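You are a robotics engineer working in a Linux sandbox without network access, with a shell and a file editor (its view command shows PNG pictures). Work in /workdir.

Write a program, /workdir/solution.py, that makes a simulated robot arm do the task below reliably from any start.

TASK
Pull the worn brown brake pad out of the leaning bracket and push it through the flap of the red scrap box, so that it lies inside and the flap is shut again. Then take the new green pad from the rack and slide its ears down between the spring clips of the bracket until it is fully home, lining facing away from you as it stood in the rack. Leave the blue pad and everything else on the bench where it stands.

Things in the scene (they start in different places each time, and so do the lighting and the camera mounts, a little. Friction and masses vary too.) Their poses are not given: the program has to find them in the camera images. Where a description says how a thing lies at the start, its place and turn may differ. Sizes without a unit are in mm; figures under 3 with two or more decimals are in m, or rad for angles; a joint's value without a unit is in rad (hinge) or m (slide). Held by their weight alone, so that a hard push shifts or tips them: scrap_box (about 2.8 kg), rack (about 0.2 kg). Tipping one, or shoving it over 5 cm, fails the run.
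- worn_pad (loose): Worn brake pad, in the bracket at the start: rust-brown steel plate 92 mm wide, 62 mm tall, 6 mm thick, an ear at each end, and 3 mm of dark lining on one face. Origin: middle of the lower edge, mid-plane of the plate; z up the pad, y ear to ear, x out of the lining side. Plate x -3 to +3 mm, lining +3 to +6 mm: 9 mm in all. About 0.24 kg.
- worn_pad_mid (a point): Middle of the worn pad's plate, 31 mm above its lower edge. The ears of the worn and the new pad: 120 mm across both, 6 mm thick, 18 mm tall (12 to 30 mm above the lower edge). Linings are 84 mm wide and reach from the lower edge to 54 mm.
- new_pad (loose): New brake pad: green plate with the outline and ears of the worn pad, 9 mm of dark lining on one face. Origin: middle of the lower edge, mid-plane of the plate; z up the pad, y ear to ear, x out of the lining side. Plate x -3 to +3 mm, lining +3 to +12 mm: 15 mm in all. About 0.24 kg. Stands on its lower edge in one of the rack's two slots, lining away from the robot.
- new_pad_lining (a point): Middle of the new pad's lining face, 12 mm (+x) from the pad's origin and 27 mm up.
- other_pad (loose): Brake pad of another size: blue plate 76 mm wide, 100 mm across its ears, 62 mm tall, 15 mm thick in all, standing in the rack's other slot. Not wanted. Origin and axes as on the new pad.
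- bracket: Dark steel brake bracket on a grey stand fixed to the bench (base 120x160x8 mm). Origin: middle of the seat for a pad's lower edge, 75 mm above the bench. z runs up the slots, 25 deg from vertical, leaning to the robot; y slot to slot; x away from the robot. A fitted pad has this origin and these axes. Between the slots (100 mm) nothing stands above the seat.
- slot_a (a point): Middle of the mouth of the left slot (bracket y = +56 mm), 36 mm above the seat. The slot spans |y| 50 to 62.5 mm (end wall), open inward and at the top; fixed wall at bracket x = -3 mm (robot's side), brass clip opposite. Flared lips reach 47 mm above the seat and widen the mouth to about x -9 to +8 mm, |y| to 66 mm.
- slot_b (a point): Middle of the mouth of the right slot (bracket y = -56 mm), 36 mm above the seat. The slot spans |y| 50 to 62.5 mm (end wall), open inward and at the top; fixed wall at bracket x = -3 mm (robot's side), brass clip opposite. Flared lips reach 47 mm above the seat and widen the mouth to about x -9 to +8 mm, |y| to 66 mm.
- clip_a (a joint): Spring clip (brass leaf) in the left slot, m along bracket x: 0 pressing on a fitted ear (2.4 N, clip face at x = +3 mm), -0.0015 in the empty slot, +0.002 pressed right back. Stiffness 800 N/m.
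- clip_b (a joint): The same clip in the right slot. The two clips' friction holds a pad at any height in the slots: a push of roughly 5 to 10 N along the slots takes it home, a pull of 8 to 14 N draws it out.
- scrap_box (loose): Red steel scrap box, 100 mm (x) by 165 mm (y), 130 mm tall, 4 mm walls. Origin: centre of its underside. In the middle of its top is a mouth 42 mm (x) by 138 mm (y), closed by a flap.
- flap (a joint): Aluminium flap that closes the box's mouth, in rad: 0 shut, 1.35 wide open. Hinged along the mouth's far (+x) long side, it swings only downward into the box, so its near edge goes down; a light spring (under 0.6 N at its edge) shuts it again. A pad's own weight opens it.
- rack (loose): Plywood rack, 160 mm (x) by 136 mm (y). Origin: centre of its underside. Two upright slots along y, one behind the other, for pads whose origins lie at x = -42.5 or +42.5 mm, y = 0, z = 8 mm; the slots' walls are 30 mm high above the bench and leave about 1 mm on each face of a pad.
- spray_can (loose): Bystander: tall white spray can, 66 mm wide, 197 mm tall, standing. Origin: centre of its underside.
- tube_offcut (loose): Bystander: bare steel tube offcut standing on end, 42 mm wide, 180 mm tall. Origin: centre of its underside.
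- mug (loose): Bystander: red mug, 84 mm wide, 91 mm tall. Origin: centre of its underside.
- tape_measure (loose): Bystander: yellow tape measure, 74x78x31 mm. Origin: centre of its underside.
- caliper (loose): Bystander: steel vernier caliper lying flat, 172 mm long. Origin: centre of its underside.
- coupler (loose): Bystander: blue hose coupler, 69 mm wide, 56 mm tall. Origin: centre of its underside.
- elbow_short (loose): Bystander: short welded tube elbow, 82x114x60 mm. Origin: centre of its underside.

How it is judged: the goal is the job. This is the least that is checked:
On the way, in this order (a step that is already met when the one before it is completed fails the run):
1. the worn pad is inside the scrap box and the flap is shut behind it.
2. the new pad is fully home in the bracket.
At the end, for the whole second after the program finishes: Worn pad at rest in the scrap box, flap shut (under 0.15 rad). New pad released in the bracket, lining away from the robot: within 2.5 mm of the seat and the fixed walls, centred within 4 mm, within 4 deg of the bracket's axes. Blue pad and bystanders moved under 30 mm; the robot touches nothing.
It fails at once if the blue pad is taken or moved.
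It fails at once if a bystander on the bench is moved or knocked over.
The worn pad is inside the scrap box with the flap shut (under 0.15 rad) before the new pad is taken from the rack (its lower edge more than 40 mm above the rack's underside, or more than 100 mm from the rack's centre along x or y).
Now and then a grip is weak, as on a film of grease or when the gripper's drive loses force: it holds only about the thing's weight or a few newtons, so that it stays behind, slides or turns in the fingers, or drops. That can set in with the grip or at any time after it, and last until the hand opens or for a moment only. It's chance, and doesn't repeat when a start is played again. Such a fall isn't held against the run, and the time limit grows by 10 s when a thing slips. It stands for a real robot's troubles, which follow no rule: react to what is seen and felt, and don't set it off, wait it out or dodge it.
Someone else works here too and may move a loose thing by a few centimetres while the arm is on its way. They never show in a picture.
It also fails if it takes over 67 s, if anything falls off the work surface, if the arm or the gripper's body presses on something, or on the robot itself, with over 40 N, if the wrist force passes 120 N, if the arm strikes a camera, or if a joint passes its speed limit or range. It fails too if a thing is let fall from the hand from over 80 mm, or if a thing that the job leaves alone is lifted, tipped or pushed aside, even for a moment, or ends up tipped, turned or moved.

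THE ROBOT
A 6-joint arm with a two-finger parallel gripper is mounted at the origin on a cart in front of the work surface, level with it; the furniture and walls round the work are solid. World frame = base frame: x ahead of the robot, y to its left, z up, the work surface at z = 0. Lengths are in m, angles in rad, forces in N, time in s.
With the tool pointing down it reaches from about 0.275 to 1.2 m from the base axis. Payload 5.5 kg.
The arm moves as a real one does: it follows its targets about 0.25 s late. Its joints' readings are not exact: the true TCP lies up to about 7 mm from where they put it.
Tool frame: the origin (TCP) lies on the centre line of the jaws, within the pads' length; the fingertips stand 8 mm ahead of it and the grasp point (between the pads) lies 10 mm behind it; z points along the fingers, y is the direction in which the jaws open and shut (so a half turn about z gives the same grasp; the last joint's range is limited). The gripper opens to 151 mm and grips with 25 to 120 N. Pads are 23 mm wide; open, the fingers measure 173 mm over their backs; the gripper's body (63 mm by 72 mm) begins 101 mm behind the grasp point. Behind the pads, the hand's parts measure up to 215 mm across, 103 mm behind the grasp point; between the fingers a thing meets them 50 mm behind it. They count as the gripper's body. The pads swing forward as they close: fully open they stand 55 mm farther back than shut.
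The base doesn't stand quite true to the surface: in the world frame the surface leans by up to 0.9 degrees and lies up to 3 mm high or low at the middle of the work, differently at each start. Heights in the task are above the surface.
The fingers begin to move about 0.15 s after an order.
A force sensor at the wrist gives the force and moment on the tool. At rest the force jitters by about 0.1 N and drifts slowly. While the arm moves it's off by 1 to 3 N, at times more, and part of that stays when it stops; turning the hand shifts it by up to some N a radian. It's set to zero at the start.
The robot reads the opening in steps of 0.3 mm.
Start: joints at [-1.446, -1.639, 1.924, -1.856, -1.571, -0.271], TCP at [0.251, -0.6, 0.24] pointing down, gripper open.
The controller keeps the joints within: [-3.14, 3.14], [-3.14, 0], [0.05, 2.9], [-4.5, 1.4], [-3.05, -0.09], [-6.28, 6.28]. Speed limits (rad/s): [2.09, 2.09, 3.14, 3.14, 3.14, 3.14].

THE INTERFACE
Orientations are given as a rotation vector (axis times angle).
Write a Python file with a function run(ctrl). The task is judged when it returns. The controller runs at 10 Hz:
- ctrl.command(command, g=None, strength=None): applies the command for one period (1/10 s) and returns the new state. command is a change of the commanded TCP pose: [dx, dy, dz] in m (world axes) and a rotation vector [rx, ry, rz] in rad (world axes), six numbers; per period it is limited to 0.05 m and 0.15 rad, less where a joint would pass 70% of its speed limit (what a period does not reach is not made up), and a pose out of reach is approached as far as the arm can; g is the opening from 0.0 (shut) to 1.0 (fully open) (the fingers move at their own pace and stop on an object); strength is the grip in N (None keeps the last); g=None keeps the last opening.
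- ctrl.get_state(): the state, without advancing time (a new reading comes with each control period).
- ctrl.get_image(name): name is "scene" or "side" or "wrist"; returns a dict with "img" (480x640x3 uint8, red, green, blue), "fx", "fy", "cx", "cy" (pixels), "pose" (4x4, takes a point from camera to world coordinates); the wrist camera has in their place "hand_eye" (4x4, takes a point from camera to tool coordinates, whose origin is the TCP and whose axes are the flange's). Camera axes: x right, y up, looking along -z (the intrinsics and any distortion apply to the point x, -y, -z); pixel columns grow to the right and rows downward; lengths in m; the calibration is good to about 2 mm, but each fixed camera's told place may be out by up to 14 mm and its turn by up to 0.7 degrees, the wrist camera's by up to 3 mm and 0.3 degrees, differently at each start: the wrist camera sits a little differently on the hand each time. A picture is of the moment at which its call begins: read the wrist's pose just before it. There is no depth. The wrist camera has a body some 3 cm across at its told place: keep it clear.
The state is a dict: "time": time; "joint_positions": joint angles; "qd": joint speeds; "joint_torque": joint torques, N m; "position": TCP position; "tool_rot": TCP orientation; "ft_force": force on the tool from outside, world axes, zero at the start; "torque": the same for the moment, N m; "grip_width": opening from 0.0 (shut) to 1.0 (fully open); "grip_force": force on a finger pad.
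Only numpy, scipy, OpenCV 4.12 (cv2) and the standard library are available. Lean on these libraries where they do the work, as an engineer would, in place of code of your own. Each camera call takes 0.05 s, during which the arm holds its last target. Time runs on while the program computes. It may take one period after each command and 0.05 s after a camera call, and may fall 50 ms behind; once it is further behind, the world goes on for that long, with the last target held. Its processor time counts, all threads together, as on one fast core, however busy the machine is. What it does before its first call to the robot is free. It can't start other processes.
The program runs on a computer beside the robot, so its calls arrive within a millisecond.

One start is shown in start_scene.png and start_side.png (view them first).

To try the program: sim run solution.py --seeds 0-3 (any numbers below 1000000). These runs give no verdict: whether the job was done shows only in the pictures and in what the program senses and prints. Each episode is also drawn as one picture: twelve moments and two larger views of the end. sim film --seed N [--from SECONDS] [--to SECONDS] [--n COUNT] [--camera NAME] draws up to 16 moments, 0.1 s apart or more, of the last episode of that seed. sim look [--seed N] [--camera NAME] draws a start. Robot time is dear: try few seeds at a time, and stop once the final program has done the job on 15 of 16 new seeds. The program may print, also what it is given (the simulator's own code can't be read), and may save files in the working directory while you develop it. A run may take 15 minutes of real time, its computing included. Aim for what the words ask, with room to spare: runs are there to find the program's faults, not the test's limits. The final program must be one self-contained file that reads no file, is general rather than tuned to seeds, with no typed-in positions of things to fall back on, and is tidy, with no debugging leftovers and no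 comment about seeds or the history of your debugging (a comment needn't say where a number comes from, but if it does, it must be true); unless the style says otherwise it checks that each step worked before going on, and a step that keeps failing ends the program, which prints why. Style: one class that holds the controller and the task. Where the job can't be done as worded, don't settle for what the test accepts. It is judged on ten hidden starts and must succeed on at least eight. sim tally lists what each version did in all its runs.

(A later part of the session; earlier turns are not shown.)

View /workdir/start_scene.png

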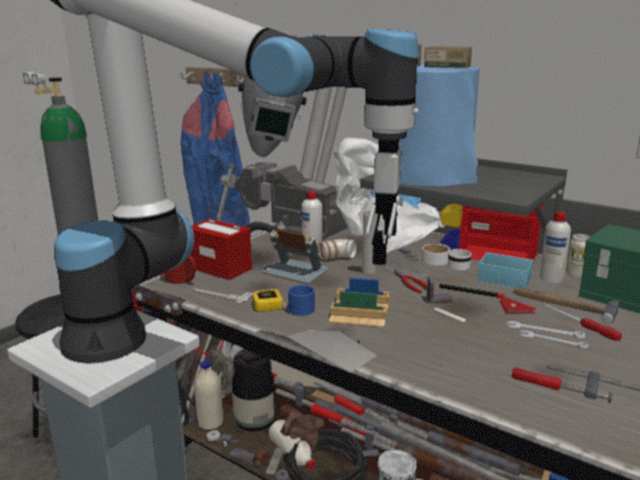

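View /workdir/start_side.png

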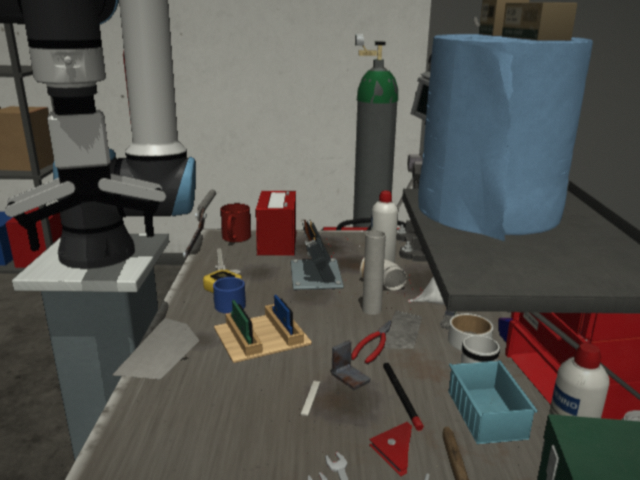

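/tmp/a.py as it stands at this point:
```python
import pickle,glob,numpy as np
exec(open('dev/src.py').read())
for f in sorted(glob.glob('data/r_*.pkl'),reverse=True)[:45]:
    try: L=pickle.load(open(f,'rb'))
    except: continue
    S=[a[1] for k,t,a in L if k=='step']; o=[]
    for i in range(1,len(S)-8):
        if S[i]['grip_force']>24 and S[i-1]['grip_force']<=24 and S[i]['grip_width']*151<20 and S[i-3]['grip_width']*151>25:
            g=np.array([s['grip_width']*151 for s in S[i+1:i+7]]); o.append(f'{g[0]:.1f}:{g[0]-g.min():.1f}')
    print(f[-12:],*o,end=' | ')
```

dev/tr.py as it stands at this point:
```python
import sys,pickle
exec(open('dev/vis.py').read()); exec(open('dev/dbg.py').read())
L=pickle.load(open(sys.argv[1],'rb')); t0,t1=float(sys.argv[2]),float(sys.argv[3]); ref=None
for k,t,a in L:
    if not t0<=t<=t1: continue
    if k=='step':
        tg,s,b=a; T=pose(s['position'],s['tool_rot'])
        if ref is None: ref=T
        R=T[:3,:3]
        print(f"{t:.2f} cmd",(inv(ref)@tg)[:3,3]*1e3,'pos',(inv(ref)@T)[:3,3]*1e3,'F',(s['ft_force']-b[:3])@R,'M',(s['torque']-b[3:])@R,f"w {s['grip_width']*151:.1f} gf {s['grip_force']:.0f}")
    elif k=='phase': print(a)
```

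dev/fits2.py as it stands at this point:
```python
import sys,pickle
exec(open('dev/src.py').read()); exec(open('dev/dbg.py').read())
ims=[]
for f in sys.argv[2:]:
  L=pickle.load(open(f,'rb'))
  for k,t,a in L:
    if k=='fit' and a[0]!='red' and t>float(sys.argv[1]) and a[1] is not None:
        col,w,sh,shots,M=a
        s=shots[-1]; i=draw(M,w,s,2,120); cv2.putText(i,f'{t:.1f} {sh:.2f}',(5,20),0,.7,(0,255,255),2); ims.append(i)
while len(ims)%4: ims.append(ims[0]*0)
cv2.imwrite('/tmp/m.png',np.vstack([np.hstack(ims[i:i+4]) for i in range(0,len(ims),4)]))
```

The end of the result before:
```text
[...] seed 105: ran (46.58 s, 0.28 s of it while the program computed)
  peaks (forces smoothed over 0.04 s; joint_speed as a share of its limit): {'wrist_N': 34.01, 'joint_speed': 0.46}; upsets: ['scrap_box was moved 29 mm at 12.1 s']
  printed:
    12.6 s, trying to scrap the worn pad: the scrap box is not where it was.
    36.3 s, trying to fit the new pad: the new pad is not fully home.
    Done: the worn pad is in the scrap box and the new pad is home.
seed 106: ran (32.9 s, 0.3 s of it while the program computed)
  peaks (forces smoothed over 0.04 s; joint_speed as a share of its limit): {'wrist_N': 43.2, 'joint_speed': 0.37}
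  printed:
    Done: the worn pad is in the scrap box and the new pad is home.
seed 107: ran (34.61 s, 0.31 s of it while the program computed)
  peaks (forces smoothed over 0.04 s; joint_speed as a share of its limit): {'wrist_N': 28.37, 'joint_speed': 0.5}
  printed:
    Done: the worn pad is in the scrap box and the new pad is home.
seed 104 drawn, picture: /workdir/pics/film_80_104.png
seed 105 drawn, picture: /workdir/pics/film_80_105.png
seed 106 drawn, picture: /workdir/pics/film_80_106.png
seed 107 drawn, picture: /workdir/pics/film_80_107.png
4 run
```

```bash
cd /workdir; sim run solution.py --seeds 108-111
```

View /workdir/pics/film_80_105.png

```text
seed 108: ran (34.34 s, 0.54 s of it while the program computed)
  peaks (forces smoothed over 0.04 s; joint_speed as a share of its limit): {'wrist_N': 55.0, 'joint_speed': 0.36}; upsets: ['scrap_box was moved 27 mm at 10.6 s']
  printed:
    Done: the worn pad is in the scrap box and the new pad is home.
seed 109: ran (35.19 s, 0.49 s of it while the program computed)
  peaks (forces smoothed over 0.04 s; joint_speed as a share of its limit): {'wrist_N': 40.24, 'joint_speed': 0.49}
  printed:
    Done: the worn pad is in the scrap box and the new pad is home.
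seed 110: ran (47.99 s, 0.29 s of it while the program computed)
  peaks (forces smoothed over 0.04 s; joint_speed as a share of its limit): {'wrist_N': 29.78, 'joint_speed': 0.48}
  printed:
    23.6 s, trying to fit the new pad: the grip on the new pad went weak.
    30.9 s, trying to fit the new pad: the grip on the new pad went weak.
    Done: the worn pad is in the scrap box and the new pad is home.
seed 111: ran (33.34 s, 0.54 s of it while the program computed)
  peaks (forces smoothed over 0.04 s; joint_speed as a share of its limit): {'wrist_N': 33.81, 'joint_speed': 0.55}
  printed:
    Done: the worn pad is in the scrap box and the new pad is home.
seed 108 drawn, picture: /workdir/pics/film_84_108.png
seed 109 drawn, picture: /workdir/pics/film_84_109.png
seed 110 drawn, picture: /workdir/pics/film_84_110.png
seed 111 drawn, picture: /workdir/pics/film_84_111.png
4 run
```

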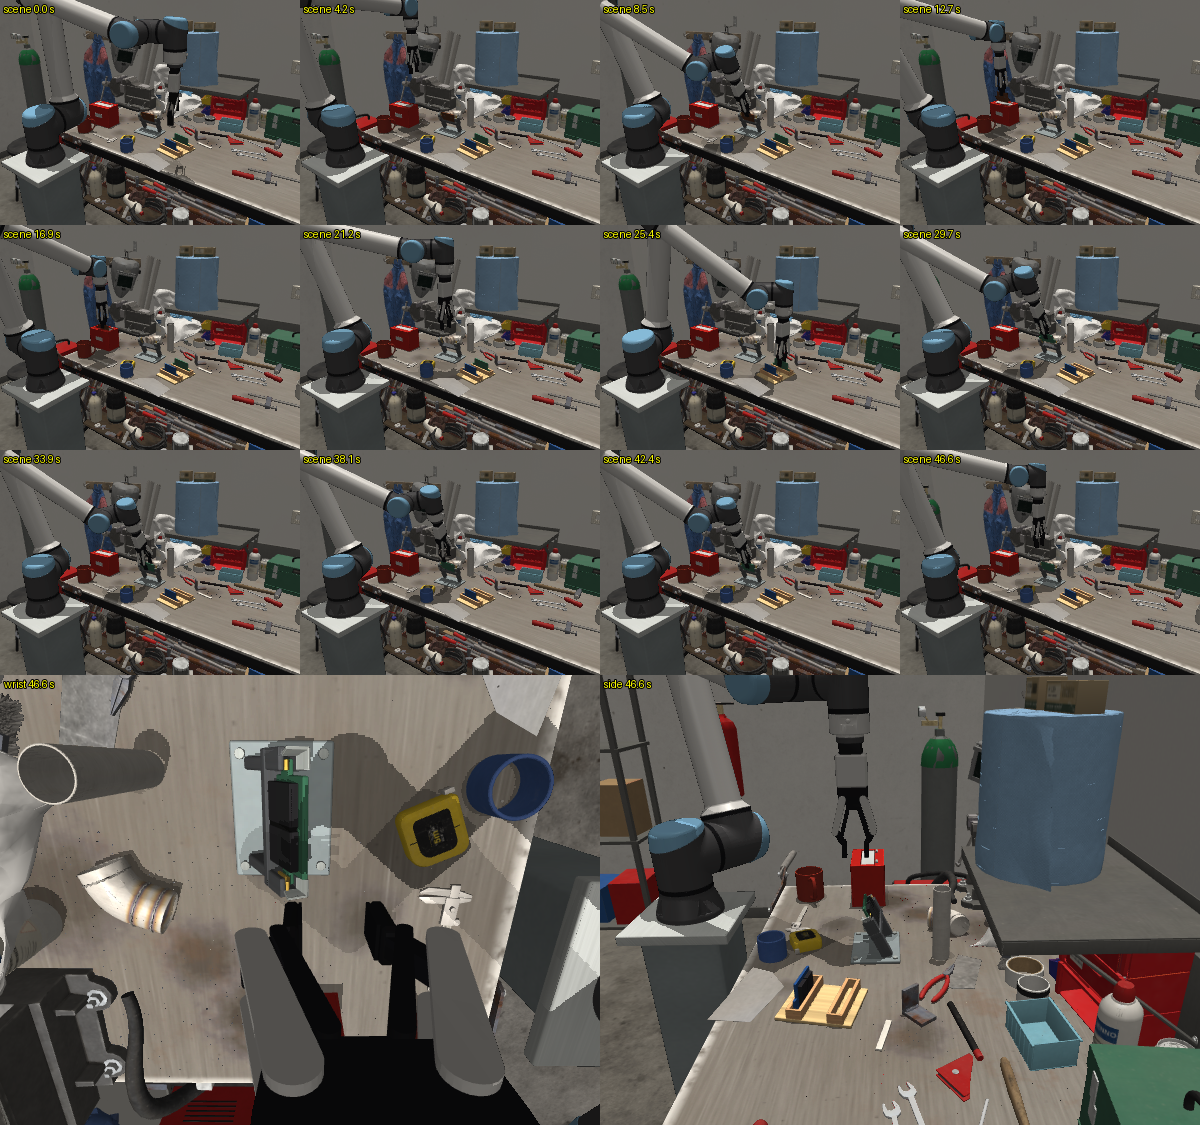

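```bash
cd /workdir; sim run solution.py --seeds 112-115; cat dev/src.py dev/wrap.py > dev/d.py; sim run dev/d.py --seeds 105 | grep -v " survey\| cal "
```

```text
seed 112: ran (33.5 s, 0.4 s of it while the program computed)
  peaks (forces smoothed over 0.04 s; joint_speed as a share of its limit): {'wrist_N': 48.25, 'joint_speed': 0.51}
  printed:
    Done: the worn pad is in the scrap box and the new pad is home.
seed 113: ran (33.66 s, 0.36 s of it while the program computed)
  peaks (forces smoothed over 0.04 s; joint_speed as a share of its limit): {'wrist_N': 41.48, 'joint_speed': 0.44}
  printed:
    Done: the worn pad is in the scrap box and the new pad is home.
seed 114: ran (32.93 s, 0.43 s of it while the program computed)
  peaks (forces smoothed over 0.04 s; joint_speed as a share of its limit): {'wrist_N': 38.79, 'joint_speed': 0.35}
  printed:
    Done: the worn pad is in the scrap box and the new pad is home.
seed 115: ran (33.6 s, 0.4 s of it while the program computed)
  peaks (forces smoothed over 0.04 s; joint_speed as a share of its limit): {'wrist_N': 33.22, 'joint_speed': 0.41}
  printed:
    Done: the worn pad is in the scrap box and the new pad is home.
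seed 112 drawn, picture: /workdir/pics/film_88_112.png
seed 113 drawn, picture: /workdir/pics/film_88_113.png
seed 114 drawn, picture: /workdir/pics/film_88_114.png
seed 115 drawn, picture: /workdir/pics/film_88_115.png
4 run
seed 105: ran (36.88 s, 0.38 s of it while the program computed)
  peaks (forces smoothed over 0.04 s; joint_speed as a share of its limit): {'wrist_N': 39.19, 'joint_speed': 0.46}; upsets: ['scrap_box was moved 29 mm at 12.0 s']
  printed:
    5.4 fit brown [ 558.13 -249.77   79.78] ypr [  0.24 -24.98  -0.  ] 1.0
    6.7 fit brown [ 558.12 -249.92   81.17] ypr [  0.57 -24.8   -0.18] 0.969
    11.4 hold [0.28 0.33] (np.int64(235), np.int64(290), np.int64(154), np.int64(336)) [ True  True]
    11.4 fit red [505.48  80.31   6.59] ypr [ 1.49 -0.16 -0.  ] 0.956
    12.5 fit red None 0.7
    12.5 s, trying to scrap the worn pad: the scrap box is not where it was.
    14.1 hold [0.28 0.33] (np.int64(235), np.int64(290), np.int64(154), np.int64(336)) [ True  True]
    14.1 fit red [527.35  99.66   7.01] ypr [1.47 0.   0.06] 1.0
    15.2 fit red [527.18  99.24   6.78] ypr [ 1.52  0.1  -0.13] 1.0
    19.5 fit red [527.39  99.62   6.46] ypr [ 1.5  -0.01  0.  ] 0.976
    21.9 fit green [ 495.48 -504.21   12.35] ypr [-11.85   0.13  -0.02] 0.969
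    23.6 fit green [ 494.61 -504.29   15.33] ypr [-11.72   0.14  -0.14] 0.972
    28.4 hold [ 0.93 -0.74] (np.int64(235), np.int64(290), np.int64(156), np.int64(348)) [ True  True]
    31.9 seat False 0.0
    32.6 seat2 0.0
    35.4 fit green [-0.69 -0.4   0.19] ypr [ 0.17  0.53 -0.4 ] 0.925
    Done: the worn pad is in the scrap box and the new pad is home.
    data/r_1799224287.822107.pkl
seed 105 drawn, picture: /workdir/pics/film_89_105.png
1 run
```

```bash
cd /workdir; cat > /tmp/a.py <<'E'
import pickle,glob,numpy as np
exec(open('dev/src.py').read()); exec(open('dev/dbg.py').read())
LOG=lambda *a:None
L=pickle.load(open('data/r_1799224287.822107.pkl','rb'))
a=[a for k,t,a in L if k=='fit'][-1]; shots=a[3]
rng=np.random.default_rng(0)
for rep in range(3):
  sh=[SimpleNamespace(**{**vars(s),'masks':{},'img':np.clip(s.img+rng.normal(0,1.5*(rep>0),s.img.shape),0,255).astype(np.uint8)}) for s in shots]
  for h,l in ((0, 0), (0.013, 0), (0.026, 0), (0.022, 0.35), (0.022, -0.45)):
    w,sc=fit(NEW.fitted,pose(h*Z,-l*Y),sh,IN_SLOTS); print(rep,h,l,round(sc,3),show(w))
cv2.imwrite('/tmp/m.png',np.hstack([draw(NEW.fitted,a[1],s,4,100) for s in shots]))
E
python3 /tmp/a.py; python3 dev/tr.py data/r_1799224287.822107.pkl 29.5 33.6 | cut -c1-140
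```

View /tmp/m.png

```text
0 0 0 0.925 [-0.69 -0.4   0.19] ypr [ 0.17  0.53 -0.4 ]
0 0.013 0 0.925 [-0.61 -0.4   0.22] ypr [ 0.14  0.46 -0.38]
0 0.026 0 0.925 [-0.62 -0.39  0.23] ypr [ 0.14  0.47 -0.37]
0 0.022 0.35 0.043 [ 0.19  0.08 23.7 ] ypr [  0.11 -19.95  -0.36]
0 0.022 -0.45 0.593 [ 0.6  -0.61 33.95] ypr [-0.45 18.14  0.86]
1 0 0 0.929 [-0.67 -0.37  0.31] ypr [ 0.14  0.58 -0.34]
1 0.013 0 0.929 [-0.7  -0.38  0.29] ypr [ 0.16  0.59 -0.35]
1 0.026 0 0.929 [-0.71 -0.38  0.31] ypr [ 0.16  0.6  -0.34]
1 0.022 0.35 0.044 [ 0.    0.05 22.01] ypr [  0.26 -20.1   -0.77]
1 0.022 -0.45 0.593 [ 0.59 -0.59 34.04] ypr [-0.44 18.2   0.89]
2 0 0 0.961 [-0.74 -0.37  0.39] ypr [ 0.15  0.7  -0.32]
2 0.013 0 0.961 [-0.77 -0.36  0.43] ypr [ 0.15  0.75 -0.3 ]
2 0.026 0 0.961 [-0.77 -0.36  0.47] ypr [ 0.14  0.76 -0.29]
2 0.022 0.35 0.061 [ 0.04  0.3  22.13] ypr [ -0.13 -19.98   0.2 ]
2 0.022 -0.45 0.593 [ 0.49 -0.58 33.86] ypr [-0.45 18.18  0.93]
29.52 cmd [ 0.16 -0.27  6.12] pos [0. 0. 0.] F [-0.49 -0.15 -0.36] M [-1.74 -0.01  0.  ] w 13.1 gf 36
29.62 cmd [ 0.16 -0.27  8.96] pos [0.01 0.01 2.6 ] F [-0.39 -0.38  0.08] M [-1.74 -0.01  0.01] w 13.1 gf 36
29.73 cmd [ 0.16 -0.27 11.81] pos [0.01 0.02 5.34] F [ 0.05 -0.09  0.1 ] M [-1.73 -0.    0.01] w 13.1 gf 36
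29.82 cmd [ 0.16 -0.27 14.65] pos [0.   0.03 8.13] F [-0.49 -1.02  0.55] M [-1.74 -0.02 -0.01] w 13.1 gf 36
29.93 cmd [ 0.16 -0.27 17.5 ] pos [ 0.01  0.03 10.96] F [-0.38  0.21  0.74] M [-1.73 -0.03 -0.01] w 13.1 gf 36
30.02 cmd [ 0.16 -0.27 20.35] pos [ 0.04  0.04 13.78] F [-0.28  1.17 -5.92] M [-2.15 -0.03  0.06] w 13.4 gf 36
30.12 cmd [ 0.16 -0.28 23.19] pos [ 0.23 -0.19 16.41] F [-0.66 -0.01 -2.5 ] M [-1.89 -0.2   0.19] w 13.4 gf 36
30.23 cmd [ 0.16 -0.28 26.04] pos [ 0.17 -0.16 19.31] F [ 0.45 -0.42 -2.25] M [-1.62 -0.02  0.19] w 13.1 gf 36
30.32 cmd [ 0.16 -0.28 28.89] pos [ 0.13 -0.15 22.19] F [-0.08 -0.44 -2.06] M [-1.63 -0.02  0.19] w 13.4 gf 36
30.43 cmd [ 0.16 -0.28 31.73] pos [ 0.15 -0.14 25.02] F [ 0.02 -0.94 -1.76] M [-1.64 -0.02  0.18] w 13.4 gf 36
30.52 cmd [ 0.16 -0.28 31.73] pos [ 0.14 -0.14 27.77] F [ 0.25 -0.53 -2.05] M [-1.56 -0.01  0.18] w 13.4 gf 36
30.62 cmd [ 0.16 -0.28 31.73] pos [ 0.12 -0.16 29.67] F [ 0.45 -1.36 -1.92] M [-1.49 -0.02  0.16] w 13.4 gf 36
30.73 cmd [ 0.16 -0.28 32.33] pos [ 0.1  -0.19 30.77] F [ 0.32 -1.25 -1.67] M [-1.46 -0.04  0.16] w 13.4 gf 36
30.82 cmd [ 0.17 -0.28 32.93] pos [ 0.13 -0.19 31.5 ] F [ 0.26 -0.77 -2.18] M [-1.44 -0.03  0.18] w 13.4 gf 36
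30.93 cmd [ 0.17 -0.28 33.53] pos [ 0.13 -0.21 32.14] F [ 0.01 -0.72 -1.89] M [-1.46 -0.03  0.18] w 13.4 gf 36
31.02 cmd [ 0.17 -0.28 34.13] pos [ 0.14 -0.18 32.75] F [ 0.13 -0.78 -1.95] M [-1.47 -0.03  0.17] w 13.4 gf 36
31.12 cmd [ 0.17 -0.28 34.73] pos [ 0.14 -0.19 33.35] F [-0.2  -0.69 -2.22] M [-1.47 -0.02  0.17] w 13.4 gf 36
31.23 cmd [ 0.17 -0.28 35.33] pos [ 0.15 -0.19 33.94] F [ 0.2  -0.67 -1.98] M [-1.47 -0.01  0.18] w 13.4 gf 36
31.32 cmd [ 0.17 -0.28 35.93] pos [ 0.15 -0.19 34.55] F [ 0.09 -0.63 -1.91] M [-1.46 -0.03  0.17] w 13.4 gf 36
31.43 cmd [ 0.17 -0.28 36.53] pos [ 0.15 -0.22 35.13] F [ 0.28 -0.68 -2.15] M [-1.46 -0.02  0.17] w 13.4 gf 36
31.52 cmd [ 0.17 -0.28 37.13] pos [ 0.15 -0.2  35.74] F [ 0.01 -1.01 -2.15] M [-1.47 -0.01  0.17] w 13.4 gf 36
31.62 cmd [ 0.17 -0.28 37.73] pos [ 0.17 -0.22 36.32] F [-0.18 -1.19 -2.14] M [-1.47 -0.    0.16] w 13.4 gf 36
31.73 cmd [ 0.17 -0.28 38.33] pos [ 0.16 -0.2  36.94] F [ 0.11 -1.05 -2.19] M [-1.47 -0.01  0.16] w 13.4 gf 36
31.82 cmd [ 0.17 -0.28 38.93] pos [ 0.24 -0.29 37.4 ] F [ -5.79   5.15 -24.09] M [-3.86 -2.34  0.13] w 13.4 gf 40
31.93 cmd [ 0.17 -0.28 37.4 ] pos [ 0.6  -0.57 37.47] F [ -8.57   8.41 -36.71] M [-5.28 -3.32  0.03] w 13.4 gf 41
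32.02 cmd [ 0.17 -0.28 37.4 ] pos [ 0.68 -0.57 37.38] F [ -4.23   5.48 -23.87] M [-4.   -1.69  0.03] w 13.4 gf 40
32.12 cmd [ 0.   -0.07 37.65] pos [ 0.66 -0.5  37.33] F [  0.52   2.25 -11.85] M [-2.78  0.15  0.02] w 13.4 gf 38
32.23 cmd [ 0.   -0.07 37.9 ] pos [ 0.64 -0.35 37.32] F [  1.07   2.09 -10.94] M [-2.64  0.5   0.05] w 13.4 gf 38
32.33 cmd [ 0.   -0.07 38.15] pos [ 0.62 -0.33 37.37] F [  0.25   2.68 -14.44] M [-2.93  0.09  0.03] w 13.4 gf 38
32.42 cmd [ 0.   -0.06 38.4 ] pos [ 0.62 -0.4  37.4 ] F [ -3.2    5.22 -23.64] M [-3.88 -1.19  0.04] w 13.4 gf 40
32.52 cmd [-0.11  0.13 38.65] pos [ 0.62 -0.45 37.45] F [ -7.32   8.26 -35.12] M [-5.17 -2.82  0.06] w 13.4 gf 41
32.62 cmd [-0.11  0.13 37.45] pos [ 0.65 -0.46 37.48] F [ -8.58   9.22 -39.04] M [-5.59 -3.3   0.06] w 13.4 gf 42
32.73 cmd [-0.11  0.13 37.45] pos [ 0.67 -0.36 37.38] F [ -1.1    3.99 -18.77] M [-3.3  -0.38  0.04] w 13.4 gf 39
32.83 cmd [-0.11  0.13 37.45] pos [ 0.18 -0.   37.59] F [-0.94 -1.52 -1.82] M [-1.34 -0.06  0.  ] w 19.6 gf 0
32.92 cmd [-0.11  0.13 37.45] pos [-0.08  0.11 37.62] F [-0.14 -1.5  -2.14] M [-1.34 -0.03 -0.  ] w 35.5 gf 0
33.02 cmd [-0.11  0.13 37.45] pos [-0.1   0.14 37.55] F [-0.13 -1.54 -1.99] M [-1.33 -0.01 -0.01] w 41.9 gf 0
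33.12 cmd [-0.11  0.13 27.45] pos [-0.15  0.2  37.19] F [-0.11 -1.76 -1.37] M [-1.33 -0.01 -0.01] w 41.9 gf 0
33.23 cmd [-0.12  0.14  7.45] pos [-0.21  0.34 33.73] F [-0.79 -1.39 -0.37] M [-1.33 -0.02  0.01] w 41.9 gf 0
33.33 cmd [-0.12  0.14 -2.55] pos [-0.05  0.29 24.67] F [ 0.38 -1.89 -1.64] M [-1.33 -0.02 -0.01] w 41.9 gf 0
33.42 cmd [  0.15   0.24 -14.27] pos [ 0.22  0.05 13.36] F [-0.27 -0.23 -2.98] M [-1.31 -0.01  0.02] w 41.9 gf 0
33.52 cmd [  0.15   0.24 -14.27] pos [ 0.4  -0.03  2.22] F [-0.24 -1.73 -2.22] M [-1.34 -0.03 -0.  ] w 41.9 gf 0
```

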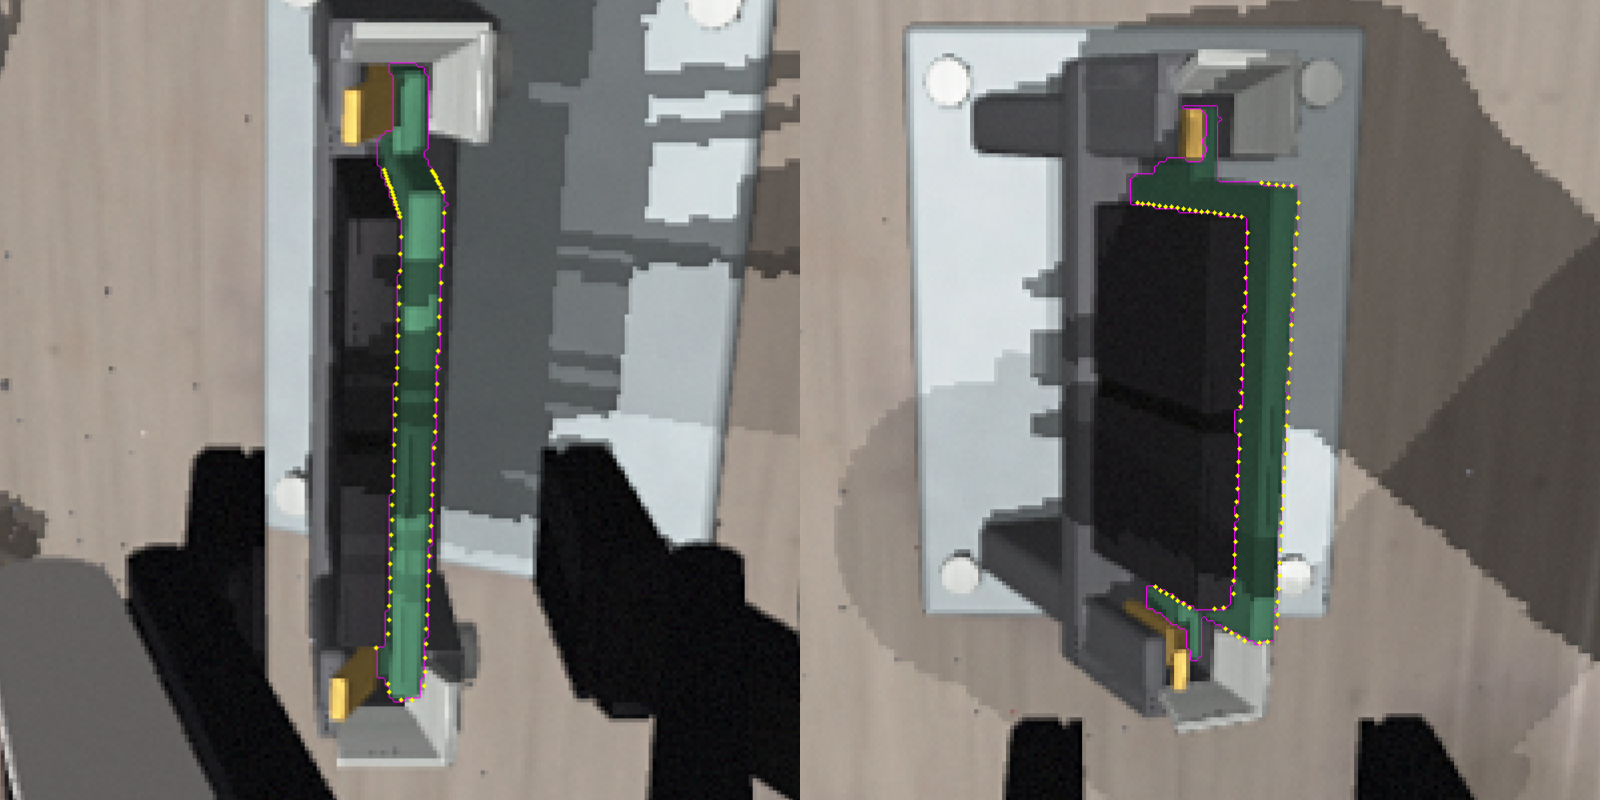

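```bash
cd /workdir; sim run solution.py --seeds 116-119; python3 - <<'E'
import cv2,glob,numpy as np,re
ims=[]
for s in range(104,120):
    fs=sorted(glob.glob(f'pics/film_*_{s}.png'),key=lambda f:int(f.split('_')[1])); im=cv2.imread(fs[0])
    w=im[675+40:675+260,200:420]; sd=cv2.resize(im[675+150:675+400,730:1010],(246,220))
    t=np.hstack([w,sd]); cv2.putText(t,str(s),(3,18),0,.6,(0,255,255),2); ims.append(t)
cv2.imwrite('/tmp/m.png',np.vstack([np.hstack(ims[i:i+4]) for i in range(0,16,4)]))
E
sim tally | tail -15
```

View /tmp/m.png

```text
seed 116: ran (34.79 s, 0.29 s of it while the program computed)
  peaks (forces smoothed over 0.04 s; joint_speed as a share of its limit): {'wrist_N': 30.35, 'joint_speed': 0.52}
  printed:
    Done: the worn pad is in the scrap box and the new pad is home.
seed 117: ran (34.52 s, 0.42 s of it while the program computed)
  peaks (forces smoothed over 0.04 s; joint_speed as a share of its limit): {'wrist_N': 42.28, 'joint_speed': 0.37}; upsets: ['scrap_box was moved 29 mm at 6.0 s']
  printed:
    Done: the worn pad is in the scrap box and the new pad is home.
seed 118: ran (41.73 s, 0.33 s of it while the program computed)
  peaks (forces smoothed over 0.04 s; joint_speed as a share of its limit): {'wrist_N': 48.15, 'joint_speed': 0.44}; upsets: ['scrap_box was moved 15 mm at 16.3 s']
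  printed:
    8.4 s, trying to scrap the worn pad: the grip on the worn pad went weak.
    17.0 s, trying to scrap the worn pad: the scrap box is not where it was.
    Done: the worn pad is in the scrap box and the new pad is home.
seed 119: ran (37.69 s, 0.29 s of it while the program computed)
  peaks (forces smoothed over 0.04 s; joint_speed as a share of its limit): {'wrist_N': 52.69, 'joint_speed': 0.44}; upsets: ['scrap_box was moved 27 mm at 12.2 s']
  printed:
    12.7 s, trying to scrap the worn pad: the scrap box is not where it was.
    Done: the worn pad is in the scrap box and the new pad is home.
seed 116 drawn, picture: /workdir/pics/film_93_116.png
seed 117 drawn, picture: /workdir/pics/film_93_117.png
seed 118 drawn, picture: /workdir/pics/film_93_118.png
seed 119 drawn, picture: /workdir/pics/film_93_119.png
4 run
versions 1-14: 50 runs
version 15, dev/d.py: 2 runs, on seeds 12,17; peak wrist force 14 N, highest fall 0 mm, largest shift of a thing to be left alone 0 mm
version 16, dev/d.py: 2 runs, on seeds 11,15; peak wrist force 47 N, highest fall 34 mm, largest shift of a thing to be left alone 1 mm
version 17, dev/d.py: 2 runs, on seeds 12,17; peak wrist force 38 N, highest fall 54 mm, largest shift of a thing to be left alone 0 mm
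version 18, dev/d.py: 4 runs, on seeds 11-12,17-18; peak wrist force 62 N, highest fall 169 mm, largest shift of a thing to be left alone 1 mm
version 19, dev/d.py: 2 runs, on seeds 19-20; peak wrist force 38 N, highest fall 38 mm, largest shift of a thing to be left alone 0 mm
version 20, dev/d.py: 2 runs, on seeds 19,21; peak wrist force 48 N, highest fall 40 mm, largest shift of a thing to be left alone 1 mm
version 21, dev/d.py: 4 runs, on seeds 22-24,103; peak wrist force 58 N, highest fall 40 mm, largest shift of a thing to be left alone 0 mm
version 22, solution.py: 4 runs, on seeds 100-103; peak wrist force 55 N, highest fall 28 mm, largest shift of a thing to be left alone 0 mm
version 23, dev/d.py: 2 runs, on seeds 25,103; peak wrist force 30 N, highest fall 36 mm, largest shift of a thing to be left alone 0 mm
version 24, dev/d.py: 2 runs, on seeds 25,103; peak wrist force 34 N, highest fall 42 mm, largest shift of a thing to be left alone 1 mm
version 25, solution.py as it stands: 16 runs, on seeds 104-119; peak wrist force 55 N, highest fall 42 mm, largest shift of a thing to be left alone 2 mm
version 26, dev/d.py: 1 runs, on seeds 105; peak wrist force 39 N, highest fall 35 mm, largest shift of a thing to be left alone 0 mm
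```

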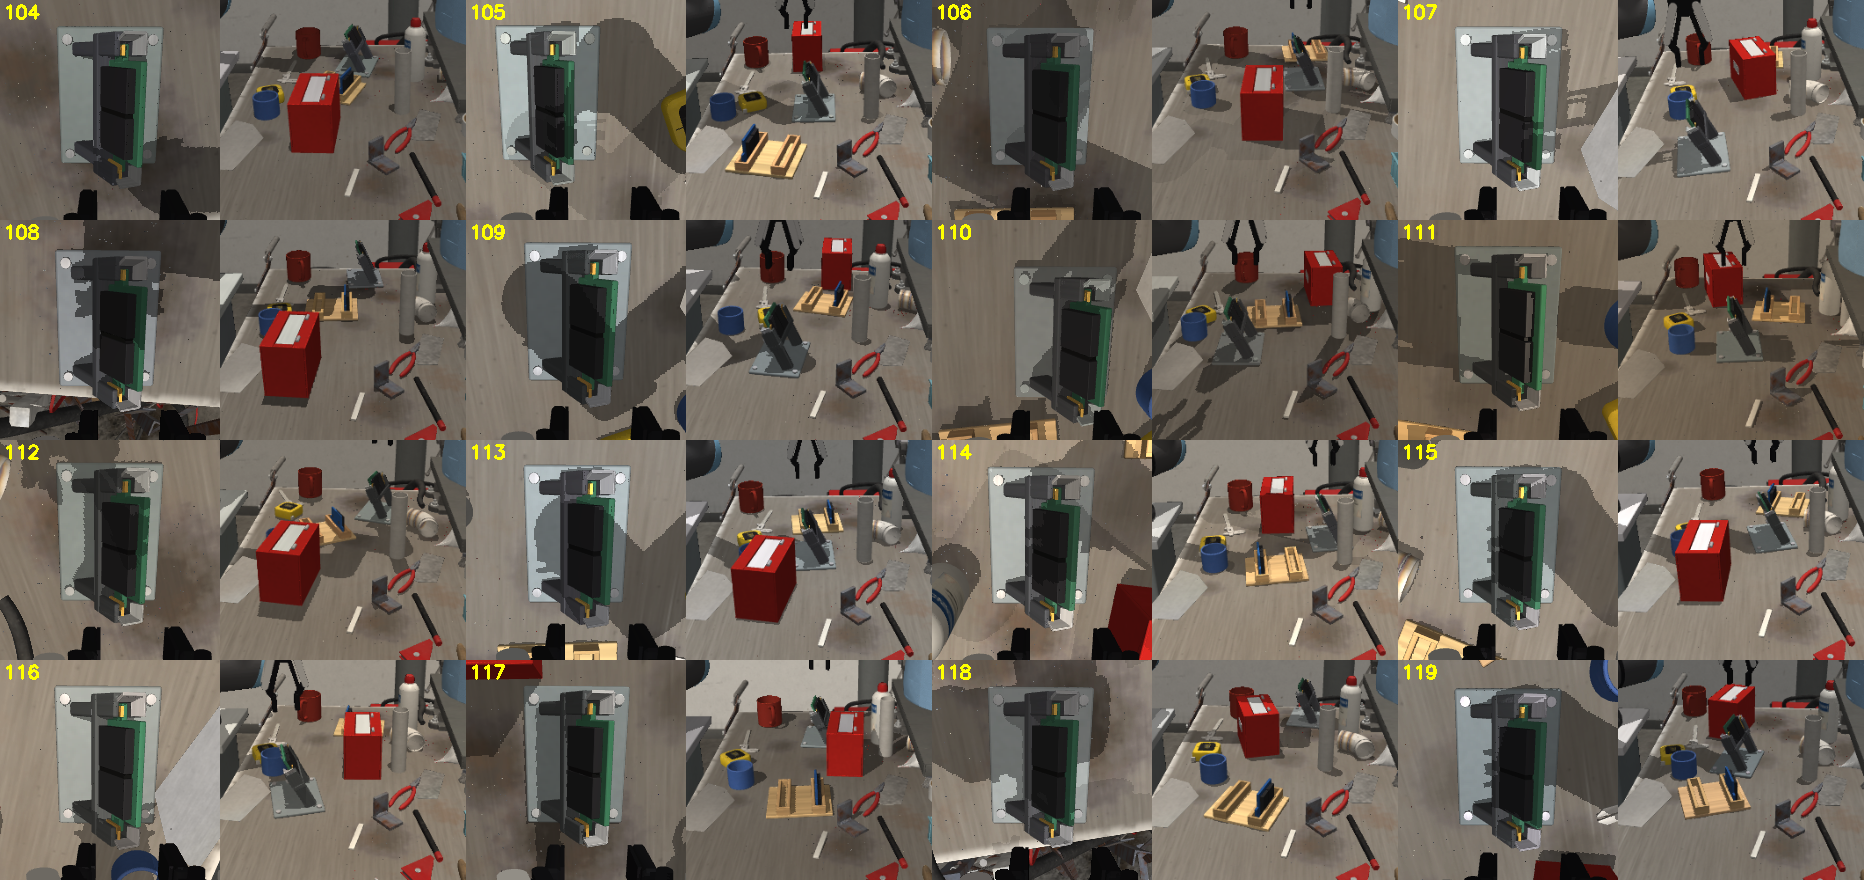

